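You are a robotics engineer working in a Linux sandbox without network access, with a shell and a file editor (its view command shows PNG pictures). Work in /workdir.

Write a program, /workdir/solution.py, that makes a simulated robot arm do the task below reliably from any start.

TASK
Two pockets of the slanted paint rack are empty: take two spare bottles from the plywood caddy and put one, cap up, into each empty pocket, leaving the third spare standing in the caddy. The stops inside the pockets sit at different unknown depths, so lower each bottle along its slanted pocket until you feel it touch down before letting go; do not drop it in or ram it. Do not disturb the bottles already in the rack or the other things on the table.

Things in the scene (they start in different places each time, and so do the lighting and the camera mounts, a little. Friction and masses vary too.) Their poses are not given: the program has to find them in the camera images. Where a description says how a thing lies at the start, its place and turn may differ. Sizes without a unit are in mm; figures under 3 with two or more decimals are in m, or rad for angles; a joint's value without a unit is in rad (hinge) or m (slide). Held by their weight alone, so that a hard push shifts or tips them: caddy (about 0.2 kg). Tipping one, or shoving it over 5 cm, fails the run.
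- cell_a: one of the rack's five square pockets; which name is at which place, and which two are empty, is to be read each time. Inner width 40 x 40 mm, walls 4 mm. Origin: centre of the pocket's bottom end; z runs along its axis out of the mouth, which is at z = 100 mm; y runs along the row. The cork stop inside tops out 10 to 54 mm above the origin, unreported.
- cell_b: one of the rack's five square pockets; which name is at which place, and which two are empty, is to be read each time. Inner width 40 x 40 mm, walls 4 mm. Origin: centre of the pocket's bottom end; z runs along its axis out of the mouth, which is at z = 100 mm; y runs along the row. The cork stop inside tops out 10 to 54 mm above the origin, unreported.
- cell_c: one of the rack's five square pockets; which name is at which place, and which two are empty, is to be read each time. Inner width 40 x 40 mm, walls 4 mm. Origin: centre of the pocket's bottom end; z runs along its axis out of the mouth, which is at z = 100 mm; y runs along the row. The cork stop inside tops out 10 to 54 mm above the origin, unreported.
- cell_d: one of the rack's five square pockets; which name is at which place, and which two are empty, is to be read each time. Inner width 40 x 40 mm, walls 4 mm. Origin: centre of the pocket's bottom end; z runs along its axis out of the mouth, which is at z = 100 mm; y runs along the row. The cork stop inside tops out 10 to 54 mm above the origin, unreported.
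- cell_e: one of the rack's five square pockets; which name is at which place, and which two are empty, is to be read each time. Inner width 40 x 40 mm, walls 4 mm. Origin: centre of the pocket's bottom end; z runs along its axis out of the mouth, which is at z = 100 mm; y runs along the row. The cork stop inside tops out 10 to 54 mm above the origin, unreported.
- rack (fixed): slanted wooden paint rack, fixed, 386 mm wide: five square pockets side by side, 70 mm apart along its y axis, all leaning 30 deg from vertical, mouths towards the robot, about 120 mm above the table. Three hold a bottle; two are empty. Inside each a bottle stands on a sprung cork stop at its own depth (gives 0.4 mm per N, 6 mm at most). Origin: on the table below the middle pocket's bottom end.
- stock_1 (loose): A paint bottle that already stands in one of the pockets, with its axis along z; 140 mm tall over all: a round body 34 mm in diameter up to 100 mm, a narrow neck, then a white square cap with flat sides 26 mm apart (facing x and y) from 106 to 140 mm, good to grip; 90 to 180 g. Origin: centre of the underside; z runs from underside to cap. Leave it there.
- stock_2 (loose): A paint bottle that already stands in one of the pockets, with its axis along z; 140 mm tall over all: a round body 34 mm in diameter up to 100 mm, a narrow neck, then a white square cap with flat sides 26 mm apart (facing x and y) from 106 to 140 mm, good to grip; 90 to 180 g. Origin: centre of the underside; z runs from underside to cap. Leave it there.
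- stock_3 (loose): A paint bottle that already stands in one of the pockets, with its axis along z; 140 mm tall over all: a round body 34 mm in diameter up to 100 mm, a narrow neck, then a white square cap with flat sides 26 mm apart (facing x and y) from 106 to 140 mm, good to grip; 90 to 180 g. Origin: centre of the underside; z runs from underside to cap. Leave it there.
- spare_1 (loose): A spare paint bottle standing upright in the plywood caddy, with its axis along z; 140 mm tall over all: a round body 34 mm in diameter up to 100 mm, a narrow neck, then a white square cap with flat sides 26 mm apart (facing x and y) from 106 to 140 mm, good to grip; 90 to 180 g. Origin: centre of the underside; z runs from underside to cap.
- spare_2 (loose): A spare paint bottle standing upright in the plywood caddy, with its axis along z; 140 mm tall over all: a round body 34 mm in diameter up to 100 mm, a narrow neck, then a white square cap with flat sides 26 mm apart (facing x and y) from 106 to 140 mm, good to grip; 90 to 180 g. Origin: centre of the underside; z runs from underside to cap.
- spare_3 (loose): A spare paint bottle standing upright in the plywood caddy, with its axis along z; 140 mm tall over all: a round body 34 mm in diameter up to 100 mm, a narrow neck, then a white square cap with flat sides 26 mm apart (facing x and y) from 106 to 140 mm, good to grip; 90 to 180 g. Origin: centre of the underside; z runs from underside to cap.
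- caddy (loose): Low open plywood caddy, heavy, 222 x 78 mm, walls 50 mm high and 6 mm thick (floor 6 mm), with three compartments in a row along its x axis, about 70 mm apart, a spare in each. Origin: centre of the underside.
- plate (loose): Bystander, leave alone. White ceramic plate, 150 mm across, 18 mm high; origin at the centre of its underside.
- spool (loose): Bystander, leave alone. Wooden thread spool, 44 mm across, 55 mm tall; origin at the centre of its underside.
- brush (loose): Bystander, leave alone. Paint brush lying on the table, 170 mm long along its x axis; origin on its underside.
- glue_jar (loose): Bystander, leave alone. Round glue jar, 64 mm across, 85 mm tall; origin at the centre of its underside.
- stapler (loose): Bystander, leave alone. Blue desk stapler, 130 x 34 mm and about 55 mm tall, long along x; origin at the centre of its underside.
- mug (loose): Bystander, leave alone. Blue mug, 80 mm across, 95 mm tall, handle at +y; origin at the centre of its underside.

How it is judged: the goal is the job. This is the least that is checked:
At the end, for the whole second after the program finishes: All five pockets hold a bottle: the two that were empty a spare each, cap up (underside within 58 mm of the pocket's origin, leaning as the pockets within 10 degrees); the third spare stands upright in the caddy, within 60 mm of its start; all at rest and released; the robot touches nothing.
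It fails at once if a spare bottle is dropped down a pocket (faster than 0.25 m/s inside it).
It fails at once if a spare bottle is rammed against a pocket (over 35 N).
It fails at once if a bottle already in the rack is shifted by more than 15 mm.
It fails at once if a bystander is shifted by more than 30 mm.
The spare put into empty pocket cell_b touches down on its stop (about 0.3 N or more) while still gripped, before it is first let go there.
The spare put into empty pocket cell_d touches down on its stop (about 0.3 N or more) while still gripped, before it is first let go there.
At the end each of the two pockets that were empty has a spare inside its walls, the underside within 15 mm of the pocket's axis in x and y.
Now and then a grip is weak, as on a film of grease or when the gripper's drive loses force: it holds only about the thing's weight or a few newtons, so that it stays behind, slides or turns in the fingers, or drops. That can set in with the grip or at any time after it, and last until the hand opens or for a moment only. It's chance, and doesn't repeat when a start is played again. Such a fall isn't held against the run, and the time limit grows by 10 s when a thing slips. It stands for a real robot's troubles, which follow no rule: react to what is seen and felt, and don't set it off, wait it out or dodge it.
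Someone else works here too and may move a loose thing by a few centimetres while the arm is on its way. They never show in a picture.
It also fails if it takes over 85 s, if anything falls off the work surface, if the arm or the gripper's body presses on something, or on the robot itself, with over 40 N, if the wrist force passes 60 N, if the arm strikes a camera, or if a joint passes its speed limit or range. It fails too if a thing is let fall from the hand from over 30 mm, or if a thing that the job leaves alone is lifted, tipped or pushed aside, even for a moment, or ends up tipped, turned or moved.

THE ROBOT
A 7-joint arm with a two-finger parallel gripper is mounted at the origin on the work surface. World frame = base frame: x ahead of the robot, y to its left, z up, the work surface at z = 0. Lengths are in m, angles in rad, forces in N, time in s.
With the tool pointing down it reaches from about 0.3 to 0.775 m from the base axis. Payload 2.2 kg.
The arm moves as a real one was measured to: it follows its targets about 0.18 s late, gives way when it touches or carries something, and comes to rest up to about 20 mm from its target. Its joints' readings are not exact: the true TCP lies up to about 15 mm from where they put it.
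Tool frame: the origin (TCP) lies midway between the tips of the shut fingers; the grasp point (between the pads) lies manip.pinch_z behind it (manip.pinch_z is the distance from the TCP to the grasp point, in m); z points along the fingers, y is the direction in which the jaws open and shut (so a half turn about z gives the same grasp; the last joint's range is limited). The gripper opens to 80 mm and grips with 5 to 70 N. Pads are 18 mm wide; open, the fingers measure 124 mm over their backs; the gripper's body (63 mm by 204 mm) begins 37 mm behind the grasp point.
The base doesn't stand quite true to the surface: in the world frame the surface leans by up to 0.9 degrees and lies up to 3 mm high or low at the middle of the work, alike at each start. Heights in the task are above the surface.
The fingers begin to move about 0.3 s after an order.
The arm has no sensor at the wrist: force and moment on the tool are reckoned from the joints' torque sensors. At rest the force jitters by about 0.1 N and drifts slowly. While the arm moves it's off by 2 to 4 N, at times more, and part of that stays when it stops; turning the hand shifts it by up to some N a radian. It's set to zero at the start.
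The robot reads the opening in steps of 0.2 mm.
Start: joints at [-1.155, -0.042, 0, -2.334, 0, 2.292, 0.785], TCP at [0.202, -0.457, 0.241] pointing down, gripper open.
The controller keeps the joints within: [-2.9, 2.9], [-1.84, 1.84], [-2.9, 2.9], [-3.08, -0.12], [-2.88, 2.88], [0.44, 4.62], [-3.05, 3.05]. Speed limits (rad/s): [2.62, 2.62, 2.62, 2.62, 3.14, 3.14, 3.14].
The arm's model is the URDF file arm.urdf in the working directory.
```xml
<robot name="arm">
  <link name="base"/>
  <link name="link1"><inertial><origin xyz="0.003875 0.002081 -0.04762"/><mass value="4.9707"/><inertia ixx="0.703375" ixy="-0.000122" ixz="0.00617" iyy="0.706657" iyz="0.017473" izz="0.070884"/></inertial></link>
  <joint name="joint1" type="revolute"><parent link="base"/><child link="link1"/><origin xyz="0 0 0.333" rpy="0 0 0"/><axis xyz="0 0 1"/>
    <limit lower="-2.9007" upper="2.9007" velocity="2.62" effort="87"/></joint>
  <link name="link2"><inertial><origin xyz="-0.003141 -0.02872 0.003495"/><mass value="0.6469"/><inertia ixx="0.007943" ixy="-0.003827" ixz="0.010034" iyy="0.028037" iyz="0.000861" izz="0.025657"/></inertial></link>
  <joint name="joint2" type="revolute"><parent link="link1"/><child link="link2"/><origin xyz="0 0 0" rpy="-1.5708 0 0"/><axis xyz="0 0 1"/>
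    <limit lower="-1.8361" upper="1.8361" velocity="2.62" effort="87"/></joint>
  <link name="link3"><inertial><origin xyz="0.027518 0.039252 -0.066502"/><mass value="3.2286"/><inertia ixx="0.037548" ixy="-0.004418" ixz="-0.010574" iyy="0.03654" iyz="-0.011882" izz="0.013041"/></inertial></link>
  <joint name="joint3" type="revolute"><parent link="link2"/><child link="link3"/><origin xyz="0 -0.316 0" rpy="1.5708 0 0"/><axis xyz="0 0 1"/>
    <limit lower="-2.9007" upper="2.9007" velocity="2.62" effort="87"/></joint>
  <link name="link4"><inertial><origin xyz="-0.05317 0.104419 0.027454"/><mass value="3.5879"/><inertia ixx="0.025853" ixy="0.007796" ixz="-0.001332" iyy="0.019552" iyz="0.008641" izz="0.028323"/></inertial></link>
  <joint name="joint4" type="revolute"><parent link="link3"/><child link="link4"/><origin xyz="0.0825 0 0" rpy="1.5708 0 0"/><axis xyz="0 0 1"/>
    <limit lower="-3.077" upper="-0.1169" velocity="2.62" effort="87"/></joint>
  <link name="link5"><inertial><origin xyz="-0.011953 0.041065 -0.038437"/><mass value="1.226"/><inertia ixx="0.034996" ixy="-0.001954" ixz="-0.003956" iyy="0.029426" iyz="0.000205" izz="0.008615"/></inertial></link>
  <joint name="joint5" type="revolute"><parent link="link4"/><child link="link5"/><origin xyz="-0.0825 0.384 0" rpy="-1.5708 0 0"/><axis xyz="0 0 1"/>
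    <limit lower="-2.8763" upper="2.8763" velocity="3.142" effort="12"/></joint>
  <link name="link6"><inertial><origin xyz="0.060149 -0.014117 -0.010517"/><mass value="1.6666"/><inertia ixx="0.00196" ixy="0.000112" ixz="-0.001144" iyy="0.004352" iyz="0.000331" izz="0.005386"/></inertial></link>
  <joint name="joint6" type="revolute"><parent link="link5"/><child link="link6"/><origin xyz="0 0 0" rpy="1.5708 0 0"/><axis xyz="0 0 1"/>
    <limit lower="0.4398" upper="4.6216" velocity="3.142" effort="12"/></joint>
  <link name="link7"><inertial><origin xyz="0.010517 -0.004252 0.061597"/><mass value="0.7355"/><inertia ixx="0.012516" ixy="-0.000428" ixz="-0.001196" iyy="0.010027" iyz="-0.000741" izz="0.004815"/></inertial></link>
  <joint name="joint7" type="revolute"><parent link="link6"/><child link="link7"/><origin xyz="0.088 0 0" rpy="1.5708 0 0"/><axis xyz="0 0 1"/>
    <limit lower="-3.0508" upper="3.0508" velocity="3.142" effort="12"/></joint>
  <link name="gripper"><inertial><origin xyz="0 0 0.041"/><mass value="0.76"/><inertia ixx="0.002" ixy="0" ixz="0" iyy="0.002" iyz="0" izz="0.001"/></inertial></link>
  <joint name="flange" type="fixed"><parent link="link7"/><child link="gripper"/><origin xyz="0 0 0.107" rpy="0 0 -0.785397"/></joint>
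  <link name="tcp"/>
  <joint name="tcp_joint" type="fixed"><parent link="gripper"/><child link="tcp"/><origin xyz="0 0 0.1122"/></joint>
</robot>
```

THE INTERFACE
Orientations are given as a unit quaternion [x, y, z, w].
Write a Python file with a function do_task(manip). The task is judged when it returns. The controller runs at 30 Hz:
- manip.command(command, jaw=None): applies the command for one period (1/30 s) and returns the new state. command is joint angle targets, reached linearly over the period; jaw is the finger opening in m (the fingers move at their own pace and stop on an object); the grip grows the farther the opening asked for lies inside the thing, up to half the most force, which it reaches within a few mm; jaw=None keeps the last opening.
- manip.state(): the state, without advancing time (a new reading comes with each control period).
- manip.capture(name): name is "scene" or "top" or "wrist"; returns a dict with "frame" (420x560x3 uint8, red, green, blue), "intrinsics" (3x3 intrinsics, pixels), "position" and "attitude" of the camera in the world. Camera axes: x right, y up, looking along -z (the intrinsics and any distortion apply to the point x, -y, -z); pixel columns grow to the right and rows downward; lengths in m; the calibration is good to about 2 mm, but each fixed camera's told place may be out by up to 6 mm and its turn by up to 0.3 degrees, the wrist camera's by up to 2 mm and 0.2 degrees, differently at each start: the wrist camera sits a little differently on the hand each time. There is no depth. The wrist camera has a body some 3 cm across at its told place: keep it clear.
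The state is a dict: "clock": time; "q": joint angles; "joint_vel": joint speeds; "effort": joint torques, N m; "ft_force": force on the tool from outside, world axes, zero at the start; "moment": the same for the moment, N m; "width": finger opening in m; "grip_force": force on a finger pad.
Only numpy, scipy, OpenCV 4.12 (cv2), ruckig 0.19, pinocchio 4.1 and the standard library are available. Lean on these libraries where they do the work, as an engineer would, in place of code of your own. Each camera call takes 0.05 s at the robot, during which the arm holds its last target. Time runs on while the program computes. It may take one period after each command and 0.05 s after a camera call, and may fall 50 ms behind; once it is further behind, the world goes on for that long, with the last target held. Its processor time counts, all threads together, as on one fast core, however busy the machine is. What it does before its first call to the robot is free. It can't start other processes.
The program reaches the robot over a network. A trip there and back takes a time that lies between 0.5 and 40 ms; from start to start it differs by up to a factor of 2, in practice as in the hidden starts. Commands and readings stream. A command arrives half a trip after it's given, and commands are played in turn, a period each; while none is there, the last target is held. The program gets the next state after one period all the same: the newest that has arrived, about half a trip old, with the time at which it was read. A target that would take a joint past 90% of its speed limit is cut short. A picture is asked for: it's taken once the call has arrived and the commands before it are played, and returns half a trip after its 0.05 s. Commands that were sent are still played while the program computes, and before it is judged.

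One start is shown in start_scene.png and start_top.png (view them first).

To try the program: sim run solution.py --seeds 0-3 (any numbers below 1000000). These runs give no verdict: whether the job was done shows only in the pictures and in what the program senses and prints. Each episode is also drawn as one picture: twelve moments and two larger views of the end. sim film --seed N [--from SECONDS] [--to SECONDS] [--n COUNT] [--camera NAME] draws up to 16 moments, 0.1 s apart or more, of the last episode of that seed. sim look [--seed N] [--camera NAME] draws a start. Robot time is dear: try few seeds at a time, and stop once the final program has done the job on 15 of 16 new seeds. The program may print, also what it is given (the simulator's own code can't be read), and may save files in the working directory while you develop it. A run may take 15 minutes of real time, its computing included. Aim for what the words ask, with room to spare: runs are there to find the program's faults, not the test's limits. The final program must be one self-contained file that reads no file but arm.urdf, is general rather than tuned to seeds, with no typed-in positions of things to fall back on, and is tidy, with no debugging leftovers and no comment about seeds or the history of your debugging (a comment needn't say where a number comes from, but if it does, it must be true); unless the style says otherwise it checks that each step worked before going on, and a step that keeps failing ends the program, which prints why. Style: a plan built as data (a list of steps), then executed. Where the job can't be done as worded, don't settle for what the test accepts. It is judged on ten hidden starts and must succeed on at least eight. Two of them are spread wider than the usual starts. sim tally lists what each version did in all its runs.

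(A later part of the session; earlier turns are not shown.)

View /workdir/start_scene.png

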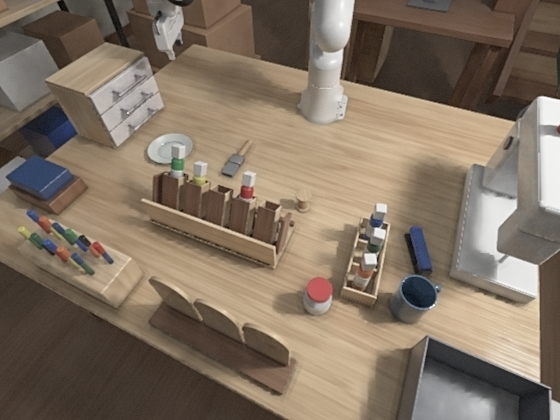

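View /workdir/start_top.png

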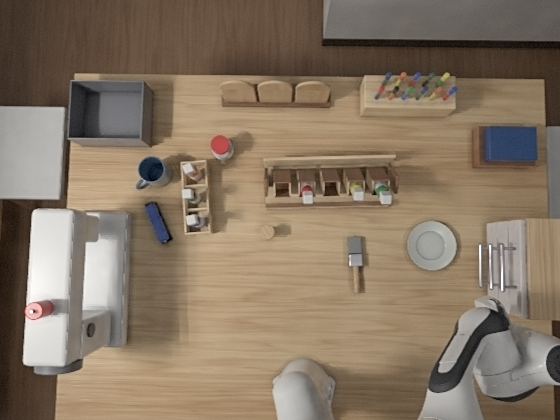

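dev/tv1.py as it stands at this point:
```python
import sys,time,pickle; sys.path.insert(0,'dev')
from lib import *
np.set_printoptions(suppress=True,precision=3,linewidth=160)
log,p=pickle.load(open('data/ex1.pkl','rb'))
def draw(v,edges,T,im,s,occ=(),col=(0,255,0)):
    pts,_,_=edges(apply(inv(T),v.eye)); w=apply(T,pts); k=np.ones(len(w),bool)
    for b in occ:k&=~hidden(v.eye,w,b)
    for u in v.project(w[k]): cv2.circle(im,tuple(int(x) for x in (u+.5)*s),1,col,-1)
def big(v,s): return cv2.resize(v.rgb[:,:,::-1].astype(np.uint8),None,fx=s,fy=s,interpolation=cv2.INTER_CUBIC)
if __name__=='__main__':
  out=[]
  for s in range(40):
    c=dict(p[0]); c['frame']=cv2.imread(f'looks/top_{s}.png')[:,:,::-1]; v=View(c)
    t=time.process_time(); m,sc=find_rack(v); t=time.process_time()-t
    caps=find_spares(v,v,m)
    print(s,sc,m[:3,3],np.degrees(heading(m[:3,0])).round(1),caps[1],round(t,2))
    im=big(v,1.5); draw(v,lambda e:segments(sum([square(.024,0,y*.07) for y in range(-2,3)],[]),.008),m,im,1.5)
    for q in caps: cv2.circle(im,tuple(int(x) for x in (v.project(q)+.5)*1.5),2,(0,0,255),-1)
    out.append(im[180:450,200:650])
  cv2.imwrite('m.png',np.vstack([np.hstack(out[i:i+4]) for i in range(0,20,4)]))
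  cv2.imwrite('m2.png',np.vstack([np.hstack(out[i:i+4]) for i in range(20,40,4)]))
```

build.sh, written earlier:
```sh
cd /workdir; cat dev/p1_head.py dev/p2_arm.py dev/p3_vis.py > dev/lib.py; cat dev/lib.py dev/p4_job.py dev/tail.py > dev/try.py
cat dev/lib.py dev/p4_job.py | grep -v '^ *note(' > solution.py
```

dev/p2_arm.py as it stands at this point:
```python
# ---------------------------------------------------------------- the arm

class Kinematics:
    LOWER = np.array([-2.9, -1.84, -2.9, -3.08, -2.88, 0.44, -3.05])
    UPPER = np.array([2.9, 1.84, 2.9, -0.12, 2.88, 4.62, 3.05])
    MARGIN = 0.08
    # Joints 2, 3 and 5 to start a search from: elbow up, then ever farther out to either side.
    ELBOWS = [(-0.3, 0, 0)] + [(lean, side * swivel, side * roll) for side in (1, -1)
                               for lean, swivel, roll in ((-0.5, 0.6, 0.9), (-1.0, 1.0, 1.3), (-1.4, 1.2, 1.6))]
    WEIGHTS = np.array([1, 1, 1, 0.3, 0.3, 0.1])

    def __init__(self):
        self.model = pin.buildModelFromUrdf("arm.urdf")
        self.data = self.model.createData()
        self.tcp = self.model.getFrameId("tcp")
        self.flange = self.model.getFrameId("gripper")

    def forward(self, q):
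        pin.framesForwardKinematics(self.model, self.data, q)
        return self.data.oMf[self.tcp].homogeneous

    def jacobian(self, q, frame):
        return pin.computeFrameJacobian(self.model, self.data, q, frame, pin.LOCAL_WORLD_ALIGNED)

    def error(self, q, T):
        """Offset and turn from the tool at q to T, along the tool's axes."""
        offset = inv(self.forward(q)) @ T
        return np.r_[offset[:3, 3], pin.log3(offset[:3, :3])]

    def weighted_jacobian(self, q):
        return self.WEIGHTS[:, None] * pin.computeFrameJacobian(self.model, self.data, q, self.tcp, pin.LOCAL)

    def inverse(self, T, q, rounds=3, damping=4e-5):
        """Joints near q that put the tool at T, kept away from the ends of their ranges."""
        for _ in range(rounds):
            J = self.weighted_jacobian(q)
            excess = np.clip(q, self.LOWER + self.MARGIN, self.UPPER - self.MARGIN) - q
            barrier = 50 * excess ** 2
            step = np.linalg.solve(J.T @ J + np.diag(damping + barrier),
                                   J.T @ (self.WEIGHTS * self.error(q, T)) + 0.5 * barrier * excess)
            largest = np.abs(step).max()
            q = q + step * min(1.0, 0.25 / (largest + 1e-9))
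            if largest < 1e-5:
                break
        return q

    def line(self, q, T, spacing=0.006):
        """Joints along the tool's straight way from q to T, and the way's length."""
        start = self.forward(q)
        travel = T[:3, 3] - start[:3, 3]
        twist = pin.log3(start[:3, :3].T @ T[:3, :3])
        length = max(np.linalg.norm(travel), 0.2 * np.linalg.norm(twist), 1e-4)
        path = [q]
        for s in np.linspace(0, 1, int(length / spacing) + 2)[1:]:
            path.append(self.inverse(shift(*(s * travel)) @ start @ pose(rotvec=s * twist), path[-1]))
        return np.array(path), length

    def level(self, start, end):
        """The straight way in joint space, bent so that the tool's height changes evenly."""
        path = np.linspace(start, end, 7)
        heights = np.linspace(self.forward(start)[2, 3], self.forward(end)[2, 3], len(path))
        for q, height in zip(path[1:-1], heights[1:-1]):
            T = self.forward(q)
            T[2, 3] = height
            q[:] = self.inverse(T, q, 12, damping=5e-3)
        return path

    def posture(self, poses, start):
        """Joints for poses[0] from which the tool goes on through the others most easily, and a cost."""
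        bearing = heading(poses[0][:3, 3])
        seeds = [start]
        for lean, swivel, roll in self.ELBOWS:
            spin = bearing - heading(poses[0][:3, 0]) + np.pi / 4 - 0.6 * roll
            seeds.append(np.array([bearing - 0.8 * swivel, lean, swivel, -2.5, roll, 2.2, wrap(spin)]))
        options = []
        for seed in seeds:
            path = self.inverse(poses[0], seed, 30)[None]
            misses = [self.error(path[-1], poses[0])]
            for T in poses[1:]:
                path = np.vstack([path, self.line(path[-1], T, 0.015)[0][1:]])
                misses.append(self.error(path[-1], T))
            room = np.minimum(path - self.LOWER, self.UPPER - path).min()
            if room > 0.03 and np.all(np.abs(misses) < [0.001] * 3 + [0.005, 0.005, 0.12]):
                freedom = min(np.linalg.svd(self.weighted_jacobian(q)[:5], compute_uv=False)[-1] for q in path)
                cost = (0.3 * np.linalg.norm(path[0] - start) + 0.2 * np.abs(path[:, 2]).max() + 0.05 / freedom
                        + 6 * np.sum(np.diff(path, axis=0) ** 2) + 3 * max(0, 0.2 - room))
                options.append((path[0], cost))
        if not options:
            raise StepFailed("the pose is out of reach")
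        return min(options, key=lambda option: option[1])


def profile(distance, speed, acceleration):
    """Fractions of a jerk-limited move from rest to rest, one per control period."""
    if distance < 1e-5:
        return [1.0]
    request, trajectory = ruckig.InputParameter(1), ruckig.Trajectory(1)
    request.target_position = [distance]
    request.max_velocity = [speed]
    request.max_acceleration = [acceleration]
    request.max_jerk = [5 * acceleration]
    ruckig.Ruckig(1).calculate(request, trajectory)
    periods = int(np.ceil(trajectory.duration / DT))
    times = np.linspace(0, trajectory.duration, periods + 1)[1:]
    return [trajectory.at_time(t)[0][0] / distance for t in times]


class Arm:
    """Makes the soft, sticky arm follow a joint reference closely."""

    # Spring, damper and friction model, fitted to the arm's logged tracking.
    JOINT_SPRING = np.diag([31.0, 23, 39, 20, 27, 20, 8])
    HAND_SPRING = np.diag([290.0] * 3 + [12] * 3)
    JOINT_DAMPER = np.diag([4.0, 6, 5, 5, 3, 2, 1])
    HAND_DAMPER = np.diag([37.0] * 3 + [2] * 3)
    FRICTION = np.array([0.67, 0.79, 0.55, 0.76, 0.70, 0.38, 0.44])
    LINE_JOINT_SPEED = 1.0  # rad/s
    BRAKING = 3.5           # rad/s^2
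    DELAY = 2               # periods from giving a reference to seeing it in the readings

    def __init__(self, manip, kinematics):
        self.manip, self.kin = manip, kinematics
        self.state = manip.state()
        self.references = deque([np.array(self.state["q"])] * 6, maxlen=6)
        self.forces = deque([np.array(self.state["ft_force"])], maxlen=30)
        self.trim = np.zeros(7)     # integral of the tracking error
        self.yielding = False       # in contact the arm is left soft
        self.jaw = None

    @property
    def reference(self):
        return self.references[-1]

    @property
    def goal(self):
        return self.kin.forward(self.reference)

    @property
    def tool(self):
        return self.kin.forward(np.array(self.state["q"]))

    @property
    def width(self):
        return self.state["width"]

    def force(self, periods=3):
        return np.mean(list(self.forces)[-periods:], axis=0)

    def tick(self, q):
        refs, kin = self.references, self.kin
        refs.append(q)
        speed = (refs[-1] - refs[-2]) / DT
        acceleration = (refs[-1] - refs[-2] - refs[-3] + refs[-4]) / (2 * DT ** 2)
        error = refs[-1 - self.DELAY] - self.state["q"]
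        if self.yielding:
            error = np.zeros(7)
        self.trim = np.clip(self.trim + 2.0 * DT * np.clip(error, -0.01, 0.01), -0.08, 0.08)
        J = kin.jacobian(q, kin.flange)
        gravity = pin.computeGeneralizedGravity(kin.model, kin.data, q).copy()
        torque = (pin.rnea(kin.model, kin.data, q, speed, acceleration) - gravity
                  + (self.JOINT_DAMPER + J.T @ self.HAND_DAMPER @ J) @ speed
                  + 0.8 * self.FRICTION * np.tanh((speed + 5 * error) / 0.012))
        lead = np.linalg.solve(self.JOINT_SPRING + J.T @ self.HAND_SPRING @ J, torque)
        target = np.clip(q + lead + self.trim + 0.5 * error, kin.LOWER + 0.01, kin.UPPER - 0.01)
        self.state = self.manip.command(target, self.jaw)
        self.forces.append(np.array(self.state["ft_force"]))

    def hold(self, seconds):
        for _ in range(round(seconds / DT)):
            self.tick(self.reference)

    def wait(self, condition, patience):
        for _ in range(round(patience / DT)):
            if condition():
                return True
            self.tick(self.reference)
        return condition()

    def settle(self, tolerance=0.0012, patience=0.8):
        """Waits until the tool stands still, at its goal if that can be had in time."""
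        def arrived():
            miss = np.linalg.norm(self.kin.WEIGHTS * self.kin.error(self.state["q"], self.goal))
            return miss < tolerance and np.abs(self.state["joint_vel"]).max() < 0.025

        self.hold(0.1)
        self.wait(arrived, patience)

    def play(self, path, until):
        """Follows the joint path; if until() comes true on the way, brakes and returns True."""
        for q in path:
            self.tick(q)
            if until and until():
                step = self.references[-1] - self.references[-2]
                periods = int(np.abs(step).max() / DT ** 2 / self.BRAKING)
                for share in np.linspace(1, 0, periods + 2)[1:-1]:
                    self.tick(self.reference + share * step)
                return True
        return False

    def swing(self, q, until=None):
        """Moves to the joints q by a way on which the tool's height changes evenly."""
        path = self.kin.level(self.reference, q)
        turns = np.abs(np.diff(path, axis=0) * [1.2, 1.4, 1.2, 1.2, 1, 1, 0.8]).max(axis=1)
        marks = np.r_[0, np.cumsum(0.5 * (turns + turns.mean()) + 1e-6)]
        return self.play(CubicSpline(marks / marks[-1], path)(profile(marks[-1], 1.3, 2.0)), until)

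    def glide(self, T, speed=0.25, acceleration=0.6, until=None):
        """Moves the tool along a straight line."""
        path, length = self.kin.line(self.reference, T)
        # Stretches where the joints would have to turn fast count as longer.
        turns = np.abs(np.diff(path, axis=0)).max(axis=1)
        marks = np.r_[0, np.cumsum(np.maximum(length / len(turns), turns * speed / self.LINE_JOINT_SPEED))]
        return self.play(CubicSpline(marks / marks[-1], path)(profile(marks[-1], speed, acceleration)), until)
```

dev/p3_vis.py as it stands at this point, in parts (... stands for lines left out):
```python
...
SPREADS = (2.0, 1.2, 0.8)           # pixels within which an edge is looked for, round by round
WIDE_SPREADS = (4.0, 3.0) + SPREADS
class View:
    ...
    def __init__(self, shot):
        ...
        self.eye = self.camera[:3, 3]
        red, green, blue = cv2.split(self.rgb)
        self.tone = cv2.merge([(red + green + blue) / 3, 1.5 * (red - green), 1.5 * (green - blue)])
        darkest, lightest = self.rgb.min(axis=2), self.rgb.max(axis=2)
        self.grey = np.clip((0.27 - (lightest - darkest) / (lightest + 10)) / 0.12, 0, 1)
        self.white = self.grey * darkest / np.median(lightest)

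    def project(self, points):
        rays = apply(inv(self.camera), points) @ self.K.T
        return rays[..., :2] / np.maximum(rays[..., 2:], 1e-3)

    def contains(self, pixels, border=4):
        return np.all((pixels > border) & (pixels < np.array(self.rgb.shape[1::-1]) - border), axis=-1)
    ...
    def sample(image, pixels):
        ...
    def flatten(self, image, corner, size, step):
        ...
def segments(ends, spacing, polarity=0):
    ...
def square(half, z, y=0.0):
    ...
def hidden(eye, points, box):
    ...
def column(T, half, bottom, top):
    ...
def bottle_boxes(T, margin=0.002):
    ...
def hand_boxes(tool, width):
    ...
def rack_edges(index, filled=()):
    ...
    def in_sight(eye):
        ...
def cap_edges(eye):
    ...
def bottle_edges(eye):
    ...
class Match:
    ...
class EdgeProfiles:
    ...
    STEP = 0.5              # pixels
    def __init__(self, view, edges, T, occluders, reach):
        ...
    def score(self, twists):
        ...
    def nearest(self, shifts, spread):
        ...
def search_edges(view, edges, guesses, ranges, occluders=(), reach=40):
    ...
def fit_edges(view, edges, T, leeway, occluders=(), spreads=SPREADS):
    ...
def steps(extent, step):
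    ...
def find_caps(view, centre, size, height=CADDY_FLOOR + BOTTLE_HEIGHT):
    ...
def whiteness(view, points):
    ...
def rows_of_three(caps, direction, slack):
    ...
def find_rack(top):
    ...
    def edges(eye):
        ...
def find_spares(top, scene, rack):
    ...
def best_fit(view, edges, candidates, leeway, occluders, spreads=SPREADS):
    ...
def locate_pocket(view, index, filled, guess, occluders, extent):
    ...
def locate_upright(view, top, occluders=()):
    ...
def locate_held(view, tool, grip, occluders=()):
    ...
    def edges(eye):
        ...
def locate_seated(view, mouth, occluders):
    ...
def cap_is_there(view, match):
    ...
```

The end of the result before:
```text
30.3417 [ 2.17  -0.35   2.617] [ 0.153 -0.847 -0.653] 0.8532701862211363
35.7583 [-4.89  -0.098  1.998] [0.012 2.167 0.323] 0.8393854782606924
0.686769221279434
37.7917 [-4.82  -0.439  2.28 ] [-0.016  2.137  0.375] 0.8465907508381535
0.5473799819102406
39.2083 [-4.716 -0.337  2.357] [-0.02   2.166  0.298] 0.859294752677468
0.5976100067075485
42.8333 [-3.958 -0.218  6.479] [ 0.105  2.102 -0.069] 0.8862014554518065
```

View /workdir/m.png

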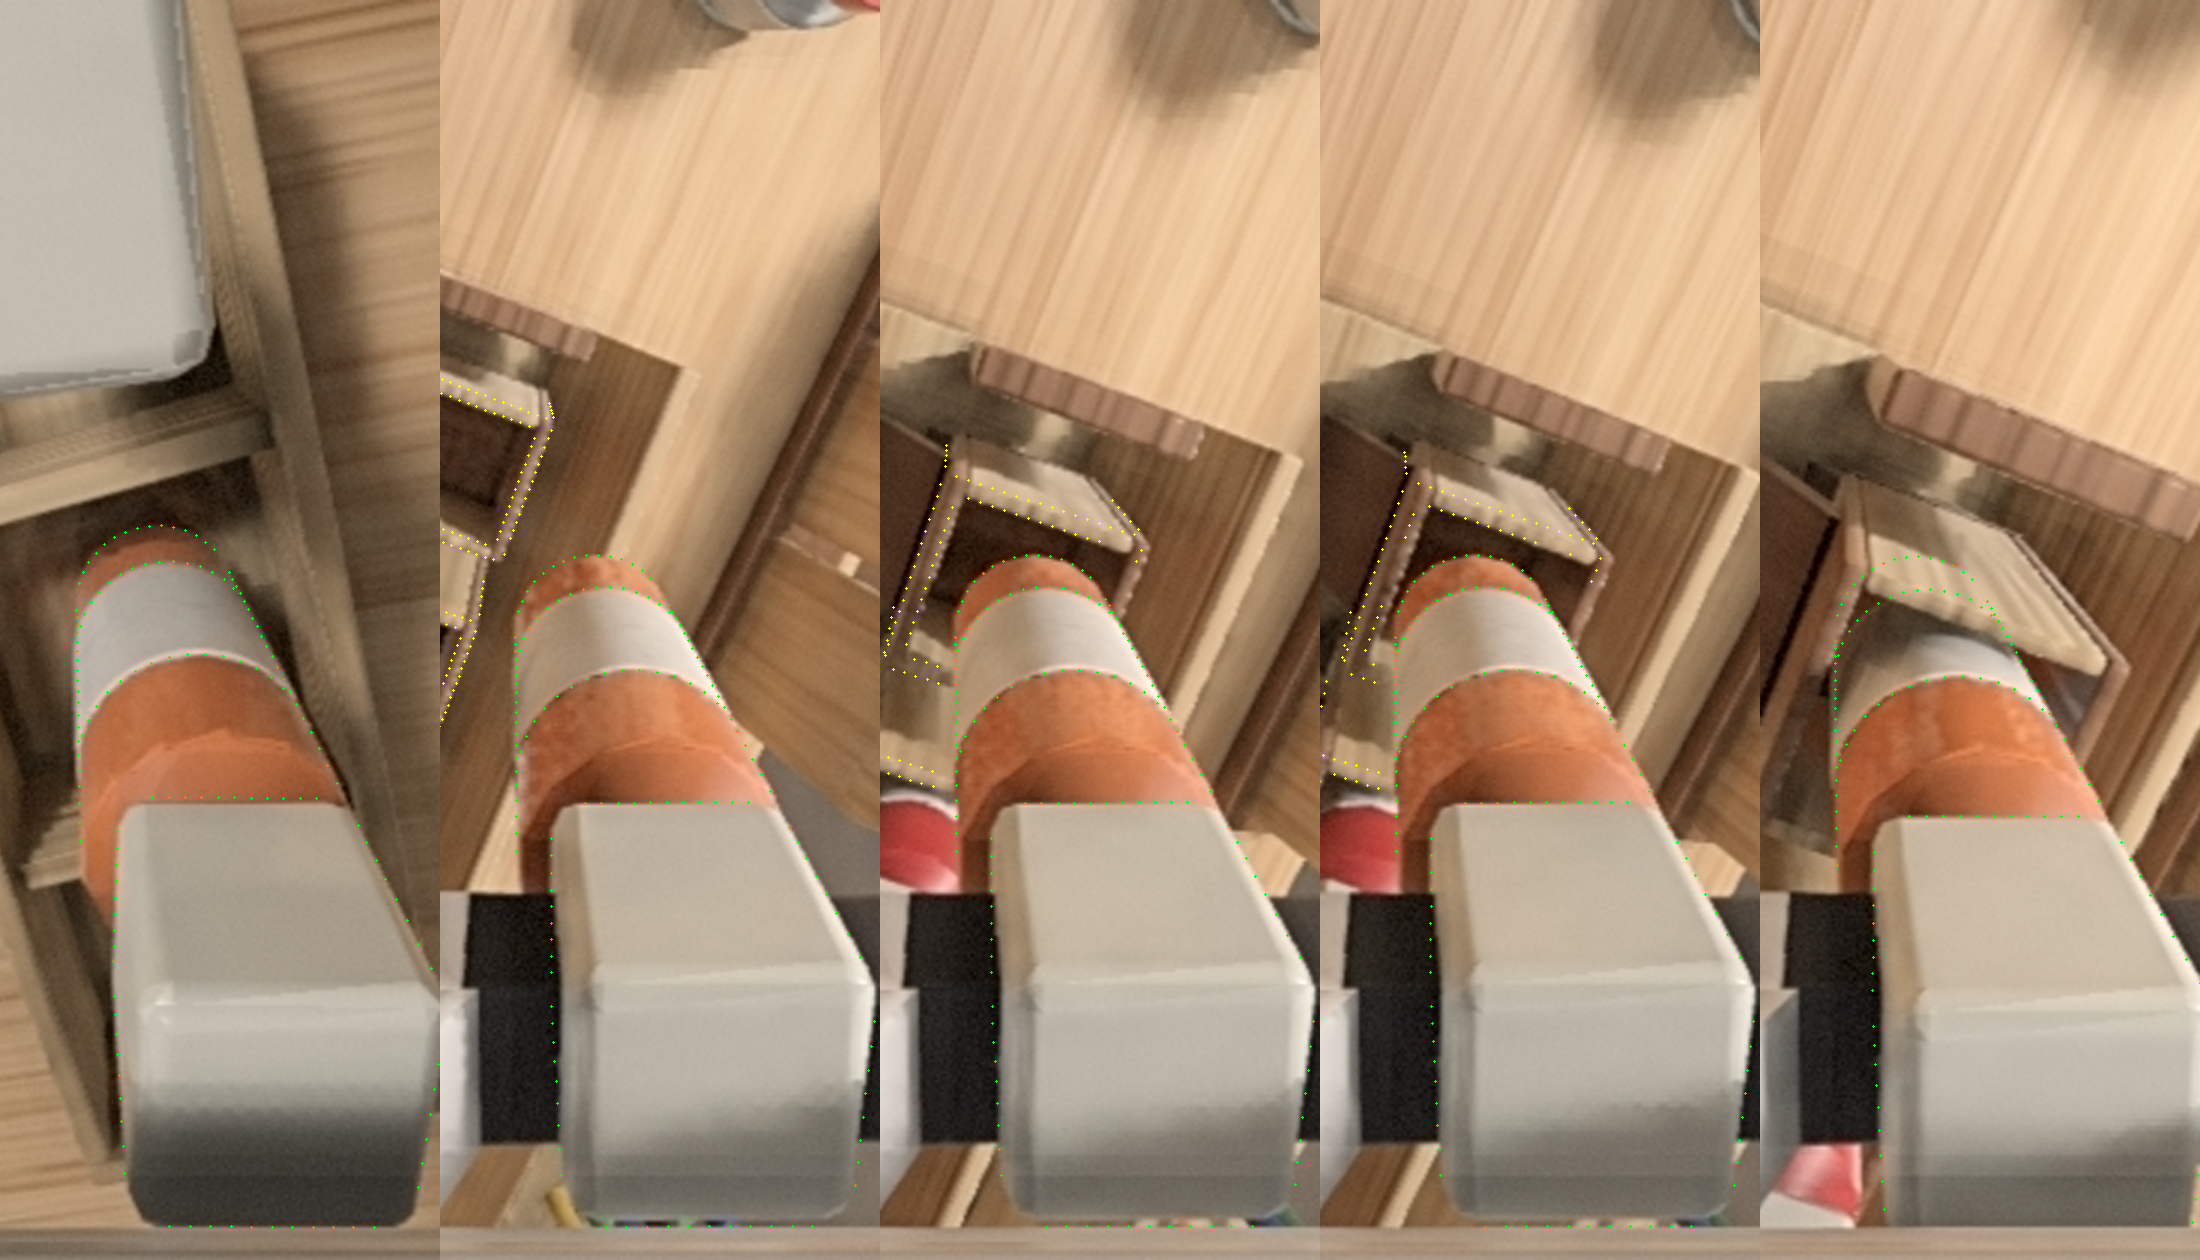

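```bash
cd /workdir; python3 - <<'E'
s=open('dev/p2_arm.py').read()
s=s.replace('''    def glide(self, T, speed=0.25, acceleration=0.6, until=None):
        """Moves the tool along a straight line."""
        path, length = self.kin.line(self.reference, T)
        # Stretches where the joints would have to turn fast count as longer.
        turns = np.abs(np.diff(path, axis=0)).max(axis=1)
        marks = np.r_[0, np.cumsum(np.maximum(length / len(turns), turns * speed / self.LINE_JOINT_SPEED))]
''','''    def glide(self, T, speed=0.25, acceleration=0.6, until=None, via=None):
        """Moves the tool along a straight line, or along two that meet at via."""
        path, lengths = [self.reference], []
        for target in (T,) if via is None else (via, T):
            leg, length = self.kin.line(path[-1], target)
            path += list(leg[1:])
            lengths += [length / (len(leg) - 1)] * (len(leg) - 1)
        # Stretches where the joints would have to turn fast count as longer.
        turns = np.abs(np.diff(path, axis=0)).max(axis=1)
        marks = np.r_[0, np.cumsum(np.maximum(lengths, turns * speed / self.LINE_JOINT_SPEED))]
''')
open('dev/p2_arm.py','w').write(s)
E
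sh dev/build.sh
cat > dev/drop.py <<'E'


def _do(m):
    job=Job(m,Kinematics()); home=job.arm.reference
    job.survey(); job.choose_spare(); job.line_up(); job.grip_spare()
    rng=np.random.default_rng(int(job.rack[0,3]*1e6)); delay=rng.uniform(.6,4.6); t0=job.arm.state['clock']; cmd=m.command
    def command(q,jaw=None):
        t=job.arm.state['clock']-t0
        return cmd(q,.031 if delay<t<delay+.4 else jaw)
    m.command=command
    try: job.lift(); job.carry(); job.align()
    except StepFailed as e: print(e)
    print('delay',delay,job.arm.tool[:3,3])
    job.arm.jaw=.08; job.rise(.3); job.look(); job.arm.swing(home); job.arm.settle()
    m.capture('top'); m.capture('scene')
E
cat dev/try.py dev/drop.py > dev/try_drop.py; sim run dev/try_drop.py --seeds 6-8 | grep -v spares
```

```text
seed 6: ran (14.98 s, 0.54 s of it while the program computed)
  peaks (forces smoothed over 0.04 s; joint_speed as a share of its limit): {'wrist_N': 3.17, 'joint_speed': 0.44}
  printed:
      6.2 between [4.5 1.2 4.7] 0.76
    the bottle slipped out of the fingers
    delay 1.1054790947269393 [0.527 0.188 0.351]
    tag 44170029
seed 7: ran (17.07 s, 0.57 s of it while the program computed)
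  peaks (forces smoothed over 0.04 s; joint_speed as a share of its limit): {'wrist_N': 2.55, 'joint_speed': 0.55}
  printed:
      6.3 between [1.6 0.1 3.2] 0.76
    the bottle slipped out of the fingers
    delay 2.876366455083737 [ 0.458 -0.277  0.333]
    tag 40133034
seed 8: ran (17.38 s, 0.68 s of it while the program computed)
  peaks (forces smoothed over 0.04 s; joint_speed as a share of its limit): {'wrist_N': 2.74, 'joint_speed': 0.54}
  printed:
      6.3 between [ 0.3  0.1 -2.3] 0.83
    the bottle slipped out of the fingers
    delay 2.964724375535372 [ 0.553 -0.013  0.334]
    tag 43654524
seed 6 drawn, picture: /workdir/pics/film_11_6.png
seed 7 drawn, picture: /workdir/pics/film_11_7.png
seed 8 drawn, picture: /workdir/pics/film_11_8.png
3 run
```

```bash
cd /workdir; python3 -c "
import cv2,numpy as np,pickle
r=[]
for t in ('44170029','40133034','43654524'):
    l,p=pickle.load(open(f'data/run_{t}.pkl','rb'))
    z=lambda c,y,x:cv2.resize(c['frame'][y:y+200,x:x+320,::-1],None,fx=2.1,fy=2.1,interpolation=cv2.INTER_CUBIC)
    r.append(np.hstack([z(p[-2],110,130),z(p[-1],90,130),p[-3]['frame'][:,:,::-1]]))
cv2.imwrite('m.png',np.vstack(r))"
```

View /workdir/m.png

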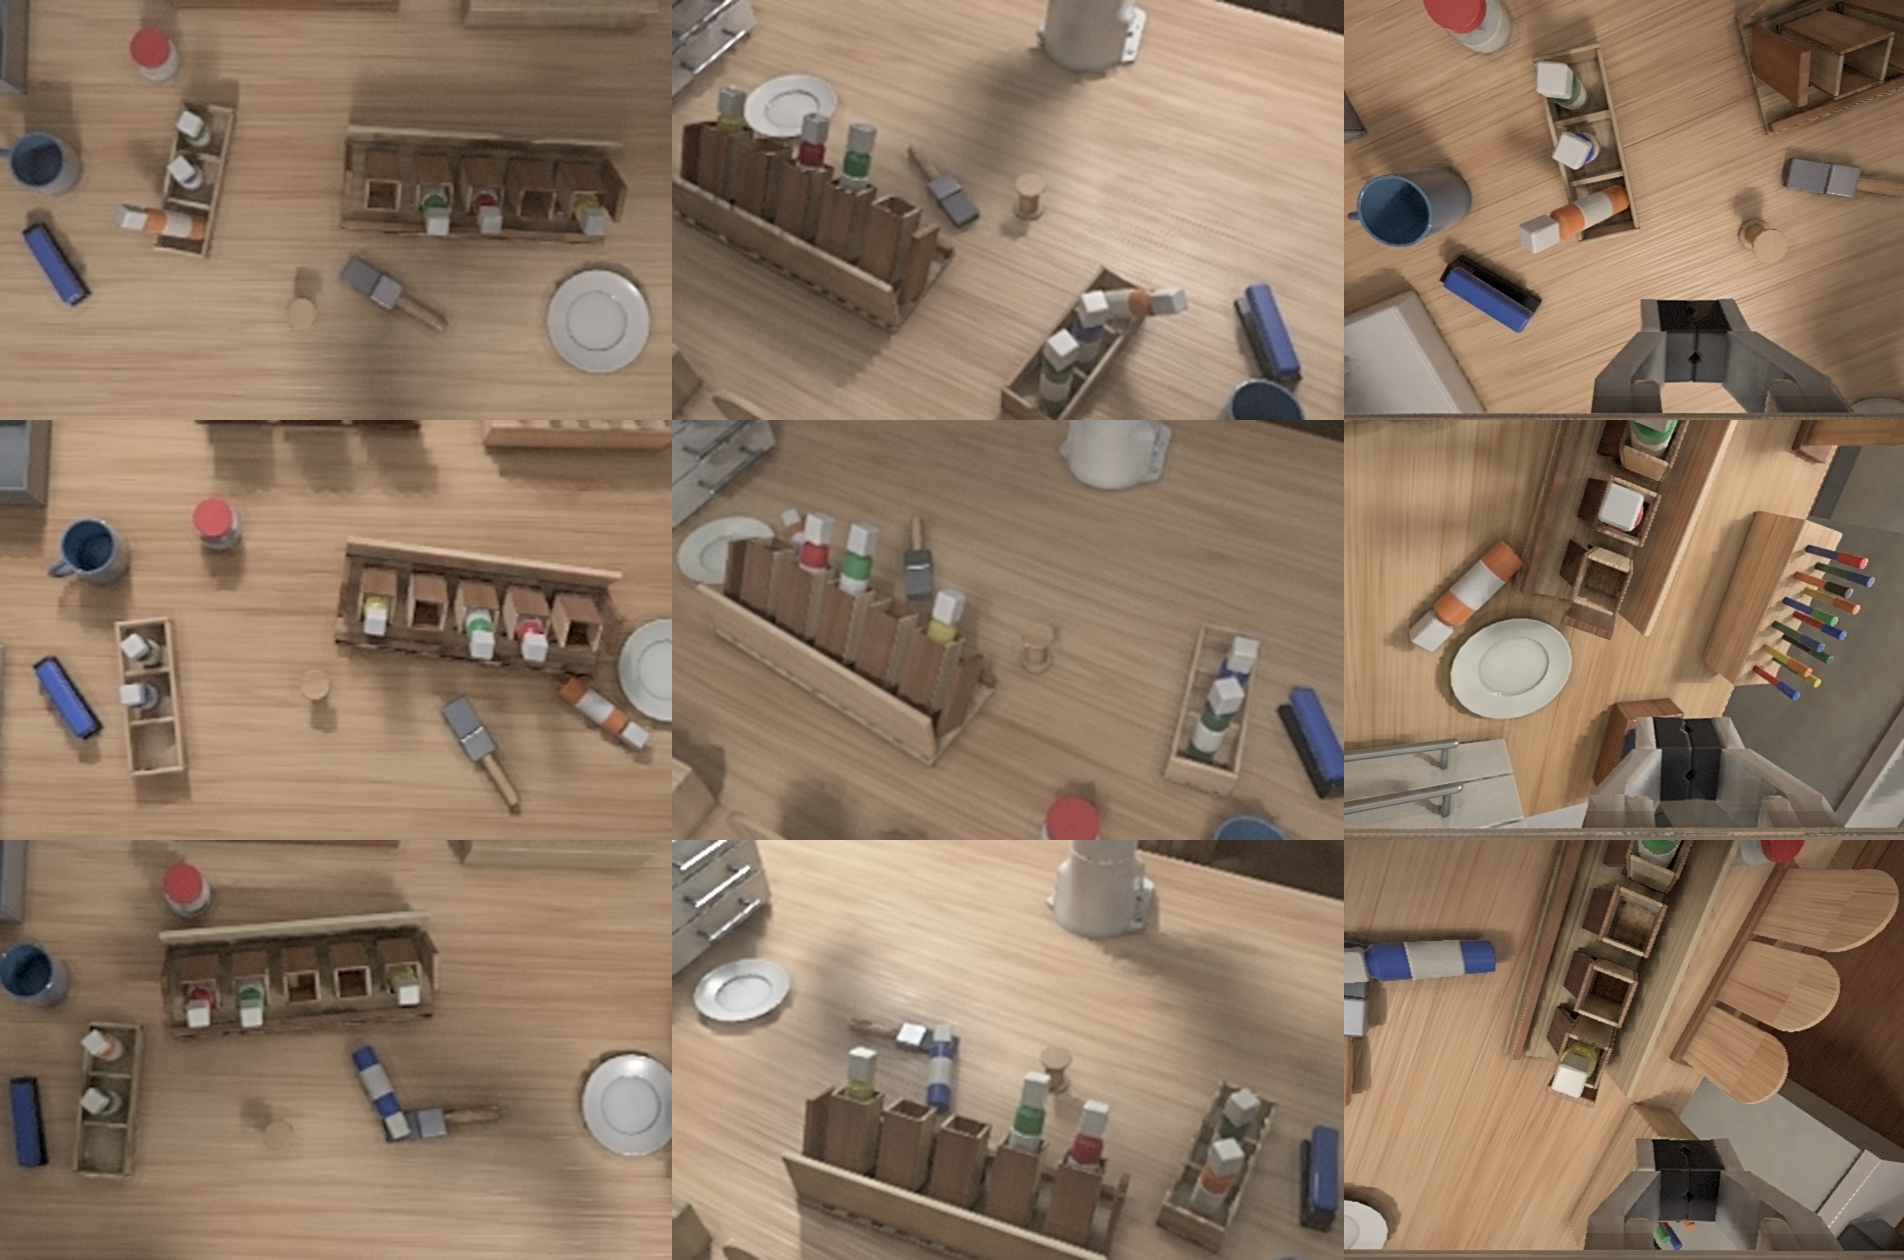

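```bash
cd /workdir; python3 - <<'E'
s=open('dev/p3_vis.py').read()
s=s.replace('''    def project(self, points):''','''    def strangeness(self):
        """How far each pixel's hue lies from the table's, which fills most of the picture."""
        hue = cv2.blur(self.tone[..., 1:] / (self.tone[..., :1] + 20), (3, 3))
        return np.linalg.norm(hue - np.median(hue[::4, ::4], axis=(0, 1)), axis=2)

    def on_plane(self, pixels, height):
        rays = np.c_[pixels, np.ones(len(pixels))] @ inv(self.K).T @ self.camera[:3, :3].T
        return self.eye + rays * (height - self.eye[2]) / rays[:, 2:]

    def project(self, points):''')
s+='''def refit_stray(view, guess, occluders, extent):
    """Pose of a bottle that lies or leans anyhow, searched up to extent from the guess."""
    middle = shift(z=BOTTLE_HEIGHT / 2)

    def edges(eye):
        points, tangents, polarity = bottle_edges(eye + middle[:3, 3])
        return points - middle[:3, 3], tangents, polarity

    centre = guess @ middle
    ray = (centre[:3, 3] - view.eye) / np.linalg.norm(centre[:3, 3] - view.eye)
    centre = centre @ turn(z=heading(-ray @ centre[:3, :3]))
    guesses = [shift(*(depth * ray)) @ centre @ turn(y=tip)
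               for depth in (-2 * extent, 0, 2 * extent) for tip in (-0.15, 0, 0.15)]
    ranges = [[0], steps(extent, 0.0015), steps(extent, 0.002), steps(0.12, 0.03), [0], [0]]
    leeway = [0.02, 0.02, 0.02, 0.2, 0.2, 0.3]
    rough = best_fit(view, edges, search_edges(view, edges, guesses, ranges, occluders), leeway, occluders, WIDE_SPREADS)
    rolled = [Match(rough.pose @ turn(z=roll), 0) for roll in np.radians((0, 30, 60))]
    match = best_fit(view, edges, rolled, leeway, occluders, WIDE_SPREADS)
    return Match(match.pose @ inv(middle), match.support)


def find_stray(view, occluders):
    """A fallen bottle, known by its stripes: white cap, paint, white label, paint."""
    grey = view.grey * np.clip(view.white / 0.3, 0, 1)
    paint = (1 - grey) * np.clip(view.strangeness() / 0.15 - 0.7, 0, 1)
    near_paint = cv2.dilate(cv2.blur(paint, (7, 7)), np.ones((41, 41)))
    rows, columns = np.nonzero(((cv2.blur(grey, (9, 9)) > 0.7) & (near_paint > 0.6))[::4, ::4])
    pixels = 4.0 * np.c_[columns, rows]
    pixels = pixels[~np.any([hidden(view.eye, view.on_plane(pixels, 0), box) for box in occluders], axis=0)]
    cap_middle = (CAP_BOTTOM + BOTTLE_HEIGHT) / 2
    stripes = [(grey, (0.113, 0.123, 0.133)), (paint, (0.08, 0.087, 0.094)),
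               (grey, (0.034, 0.05, 0.066)), (paint, (0.006, 0.013, 0.02))]
    found = []
    for slope, bearing in itertools.product(np.radians((0, 20, 40, 60)), np.radians(np.arange(0, 360, 10))):
        if not len(pixels):
            break
        attitude = turn(z=bearing) @ turn(y=np.pi / 2 - slope)
        axis = attitude[:3, 2]
        caps = view.on_plane(pixels, BODY_RADIUS * np.cos(slope) + cap_middle * np.sin(slope))
        facing = np.cross(axis, np.cross(view.eye - caps, axis))
        skin = caps + CAP_HALF * facing / np.linalg.norm(facing, axis=1, keepdims=True)
        scores = np.prod([view.sample(image, view.project(skin + np.outer(np.array(heights) - cap_middle, axis)[:, None]))
                          .mean(axis=0) for image, heights in stripes], axis=0)
        found.append((scores.max(), shift(*(caps[scores.argmax()] - cap_middle * axis)) @ attitude))
    found = sorted((item for item in found if item[0] > 0.2), key=lambda item: -item[0])
    matches = [refit_stray(view, guess, occluders, 0.010) for _, guess in found[:4]]
    return max(matches, key=lambda match: match.support, default=Match(np.eye(4), 0))


def free_spots(view, clearance=0.04):
    """Points of the table with nothing but bare wood around them."""
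    step = 0.004
    light = cv2.GaussianBlur(view.tone[..., 0], (0, 0), 1.5)
    contrast = cv2.morphologyEx(light, cv2.MORPH_GRADIENT, np.ones((5, 5))) / (light + 20)
    bare = ((contrast < 0.16) & (view.strangeness() < 0.15)).astype(np.float32)
    corner = np.array([*(np.array(WORK_CENTRE) - np.array(WORK_SIZE) / 2), 0])
    plan = (view.flatten(bare, corner, WORK_SIZE, step) > 0.5).astype(np.uint8)
    room = step * cv2.distanceTransform(np.pad(plan, 1), cv2.DIST_L2, 3)[1:-1, 1:-1]
    rows, columns = np.nonzero(room[::5, ::5] > clearance)
    return corner + 5 * step * np.c_[columns, rows, np.zeros(len(rows))]


'''
open('dev/p3_vis.py','w').write(s)
E
sh dev/build.sh
cat > dev/tv5.py <<'E'
import sys; sys.path.insert(0,'dev')
from tv1 import *
kin=Kinematics(); out=[]
for t in ('44170029','40133034','43654524'):
    l,p=pickle.load(open(f'data/run_{t}.pkl','rb')); v=View(p[-3]); tool=kin.forward(p[-3]['state']['q'])
    t0=time.process_time(); M=find_stray(v,hand_boxes(tool,0.001)); print(M.support,M.pose[:3,3],M.pose[:3,2],time.process_time()-t0)
    im=big(v,1.6); draw(v,bottle_edges,M.pose,im,1.6)
    for u in v.project(free_spots(v)): cv2.circle(im,tuple(int(x) for x in u*1.6),2,(255,0,0),-1)
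    top=View(p[-2]); im2=big(top,4); draw(top,bottle_edges,M.pose,im2,4); u=(top.project(M.pose[:3,3])*4).astype(int)
    out.append(np.hstack([im,im2[u[1]-336:u[1]+336,u[0]-250:u[0]+250]]))
cv2.imwrite('m.png',np.vstack(out))
E
OMP_NUM_THREADS=1 python3 dev/tv5.py
```

View /workdir/m.png

```text
0.8505423859417971 [0.525 0.216 0.016] [0.069 0.709 0.702] 0.5985121409999999
0.844123762381235 [ 0.47  -0.304  0.007] [-0.597 -0.803  0.003] 0.595081857
0.83120492905541 [ 0.544 -0.026  0.016] [-0.898 -0.428  0.105] 0.5312922980000001
```

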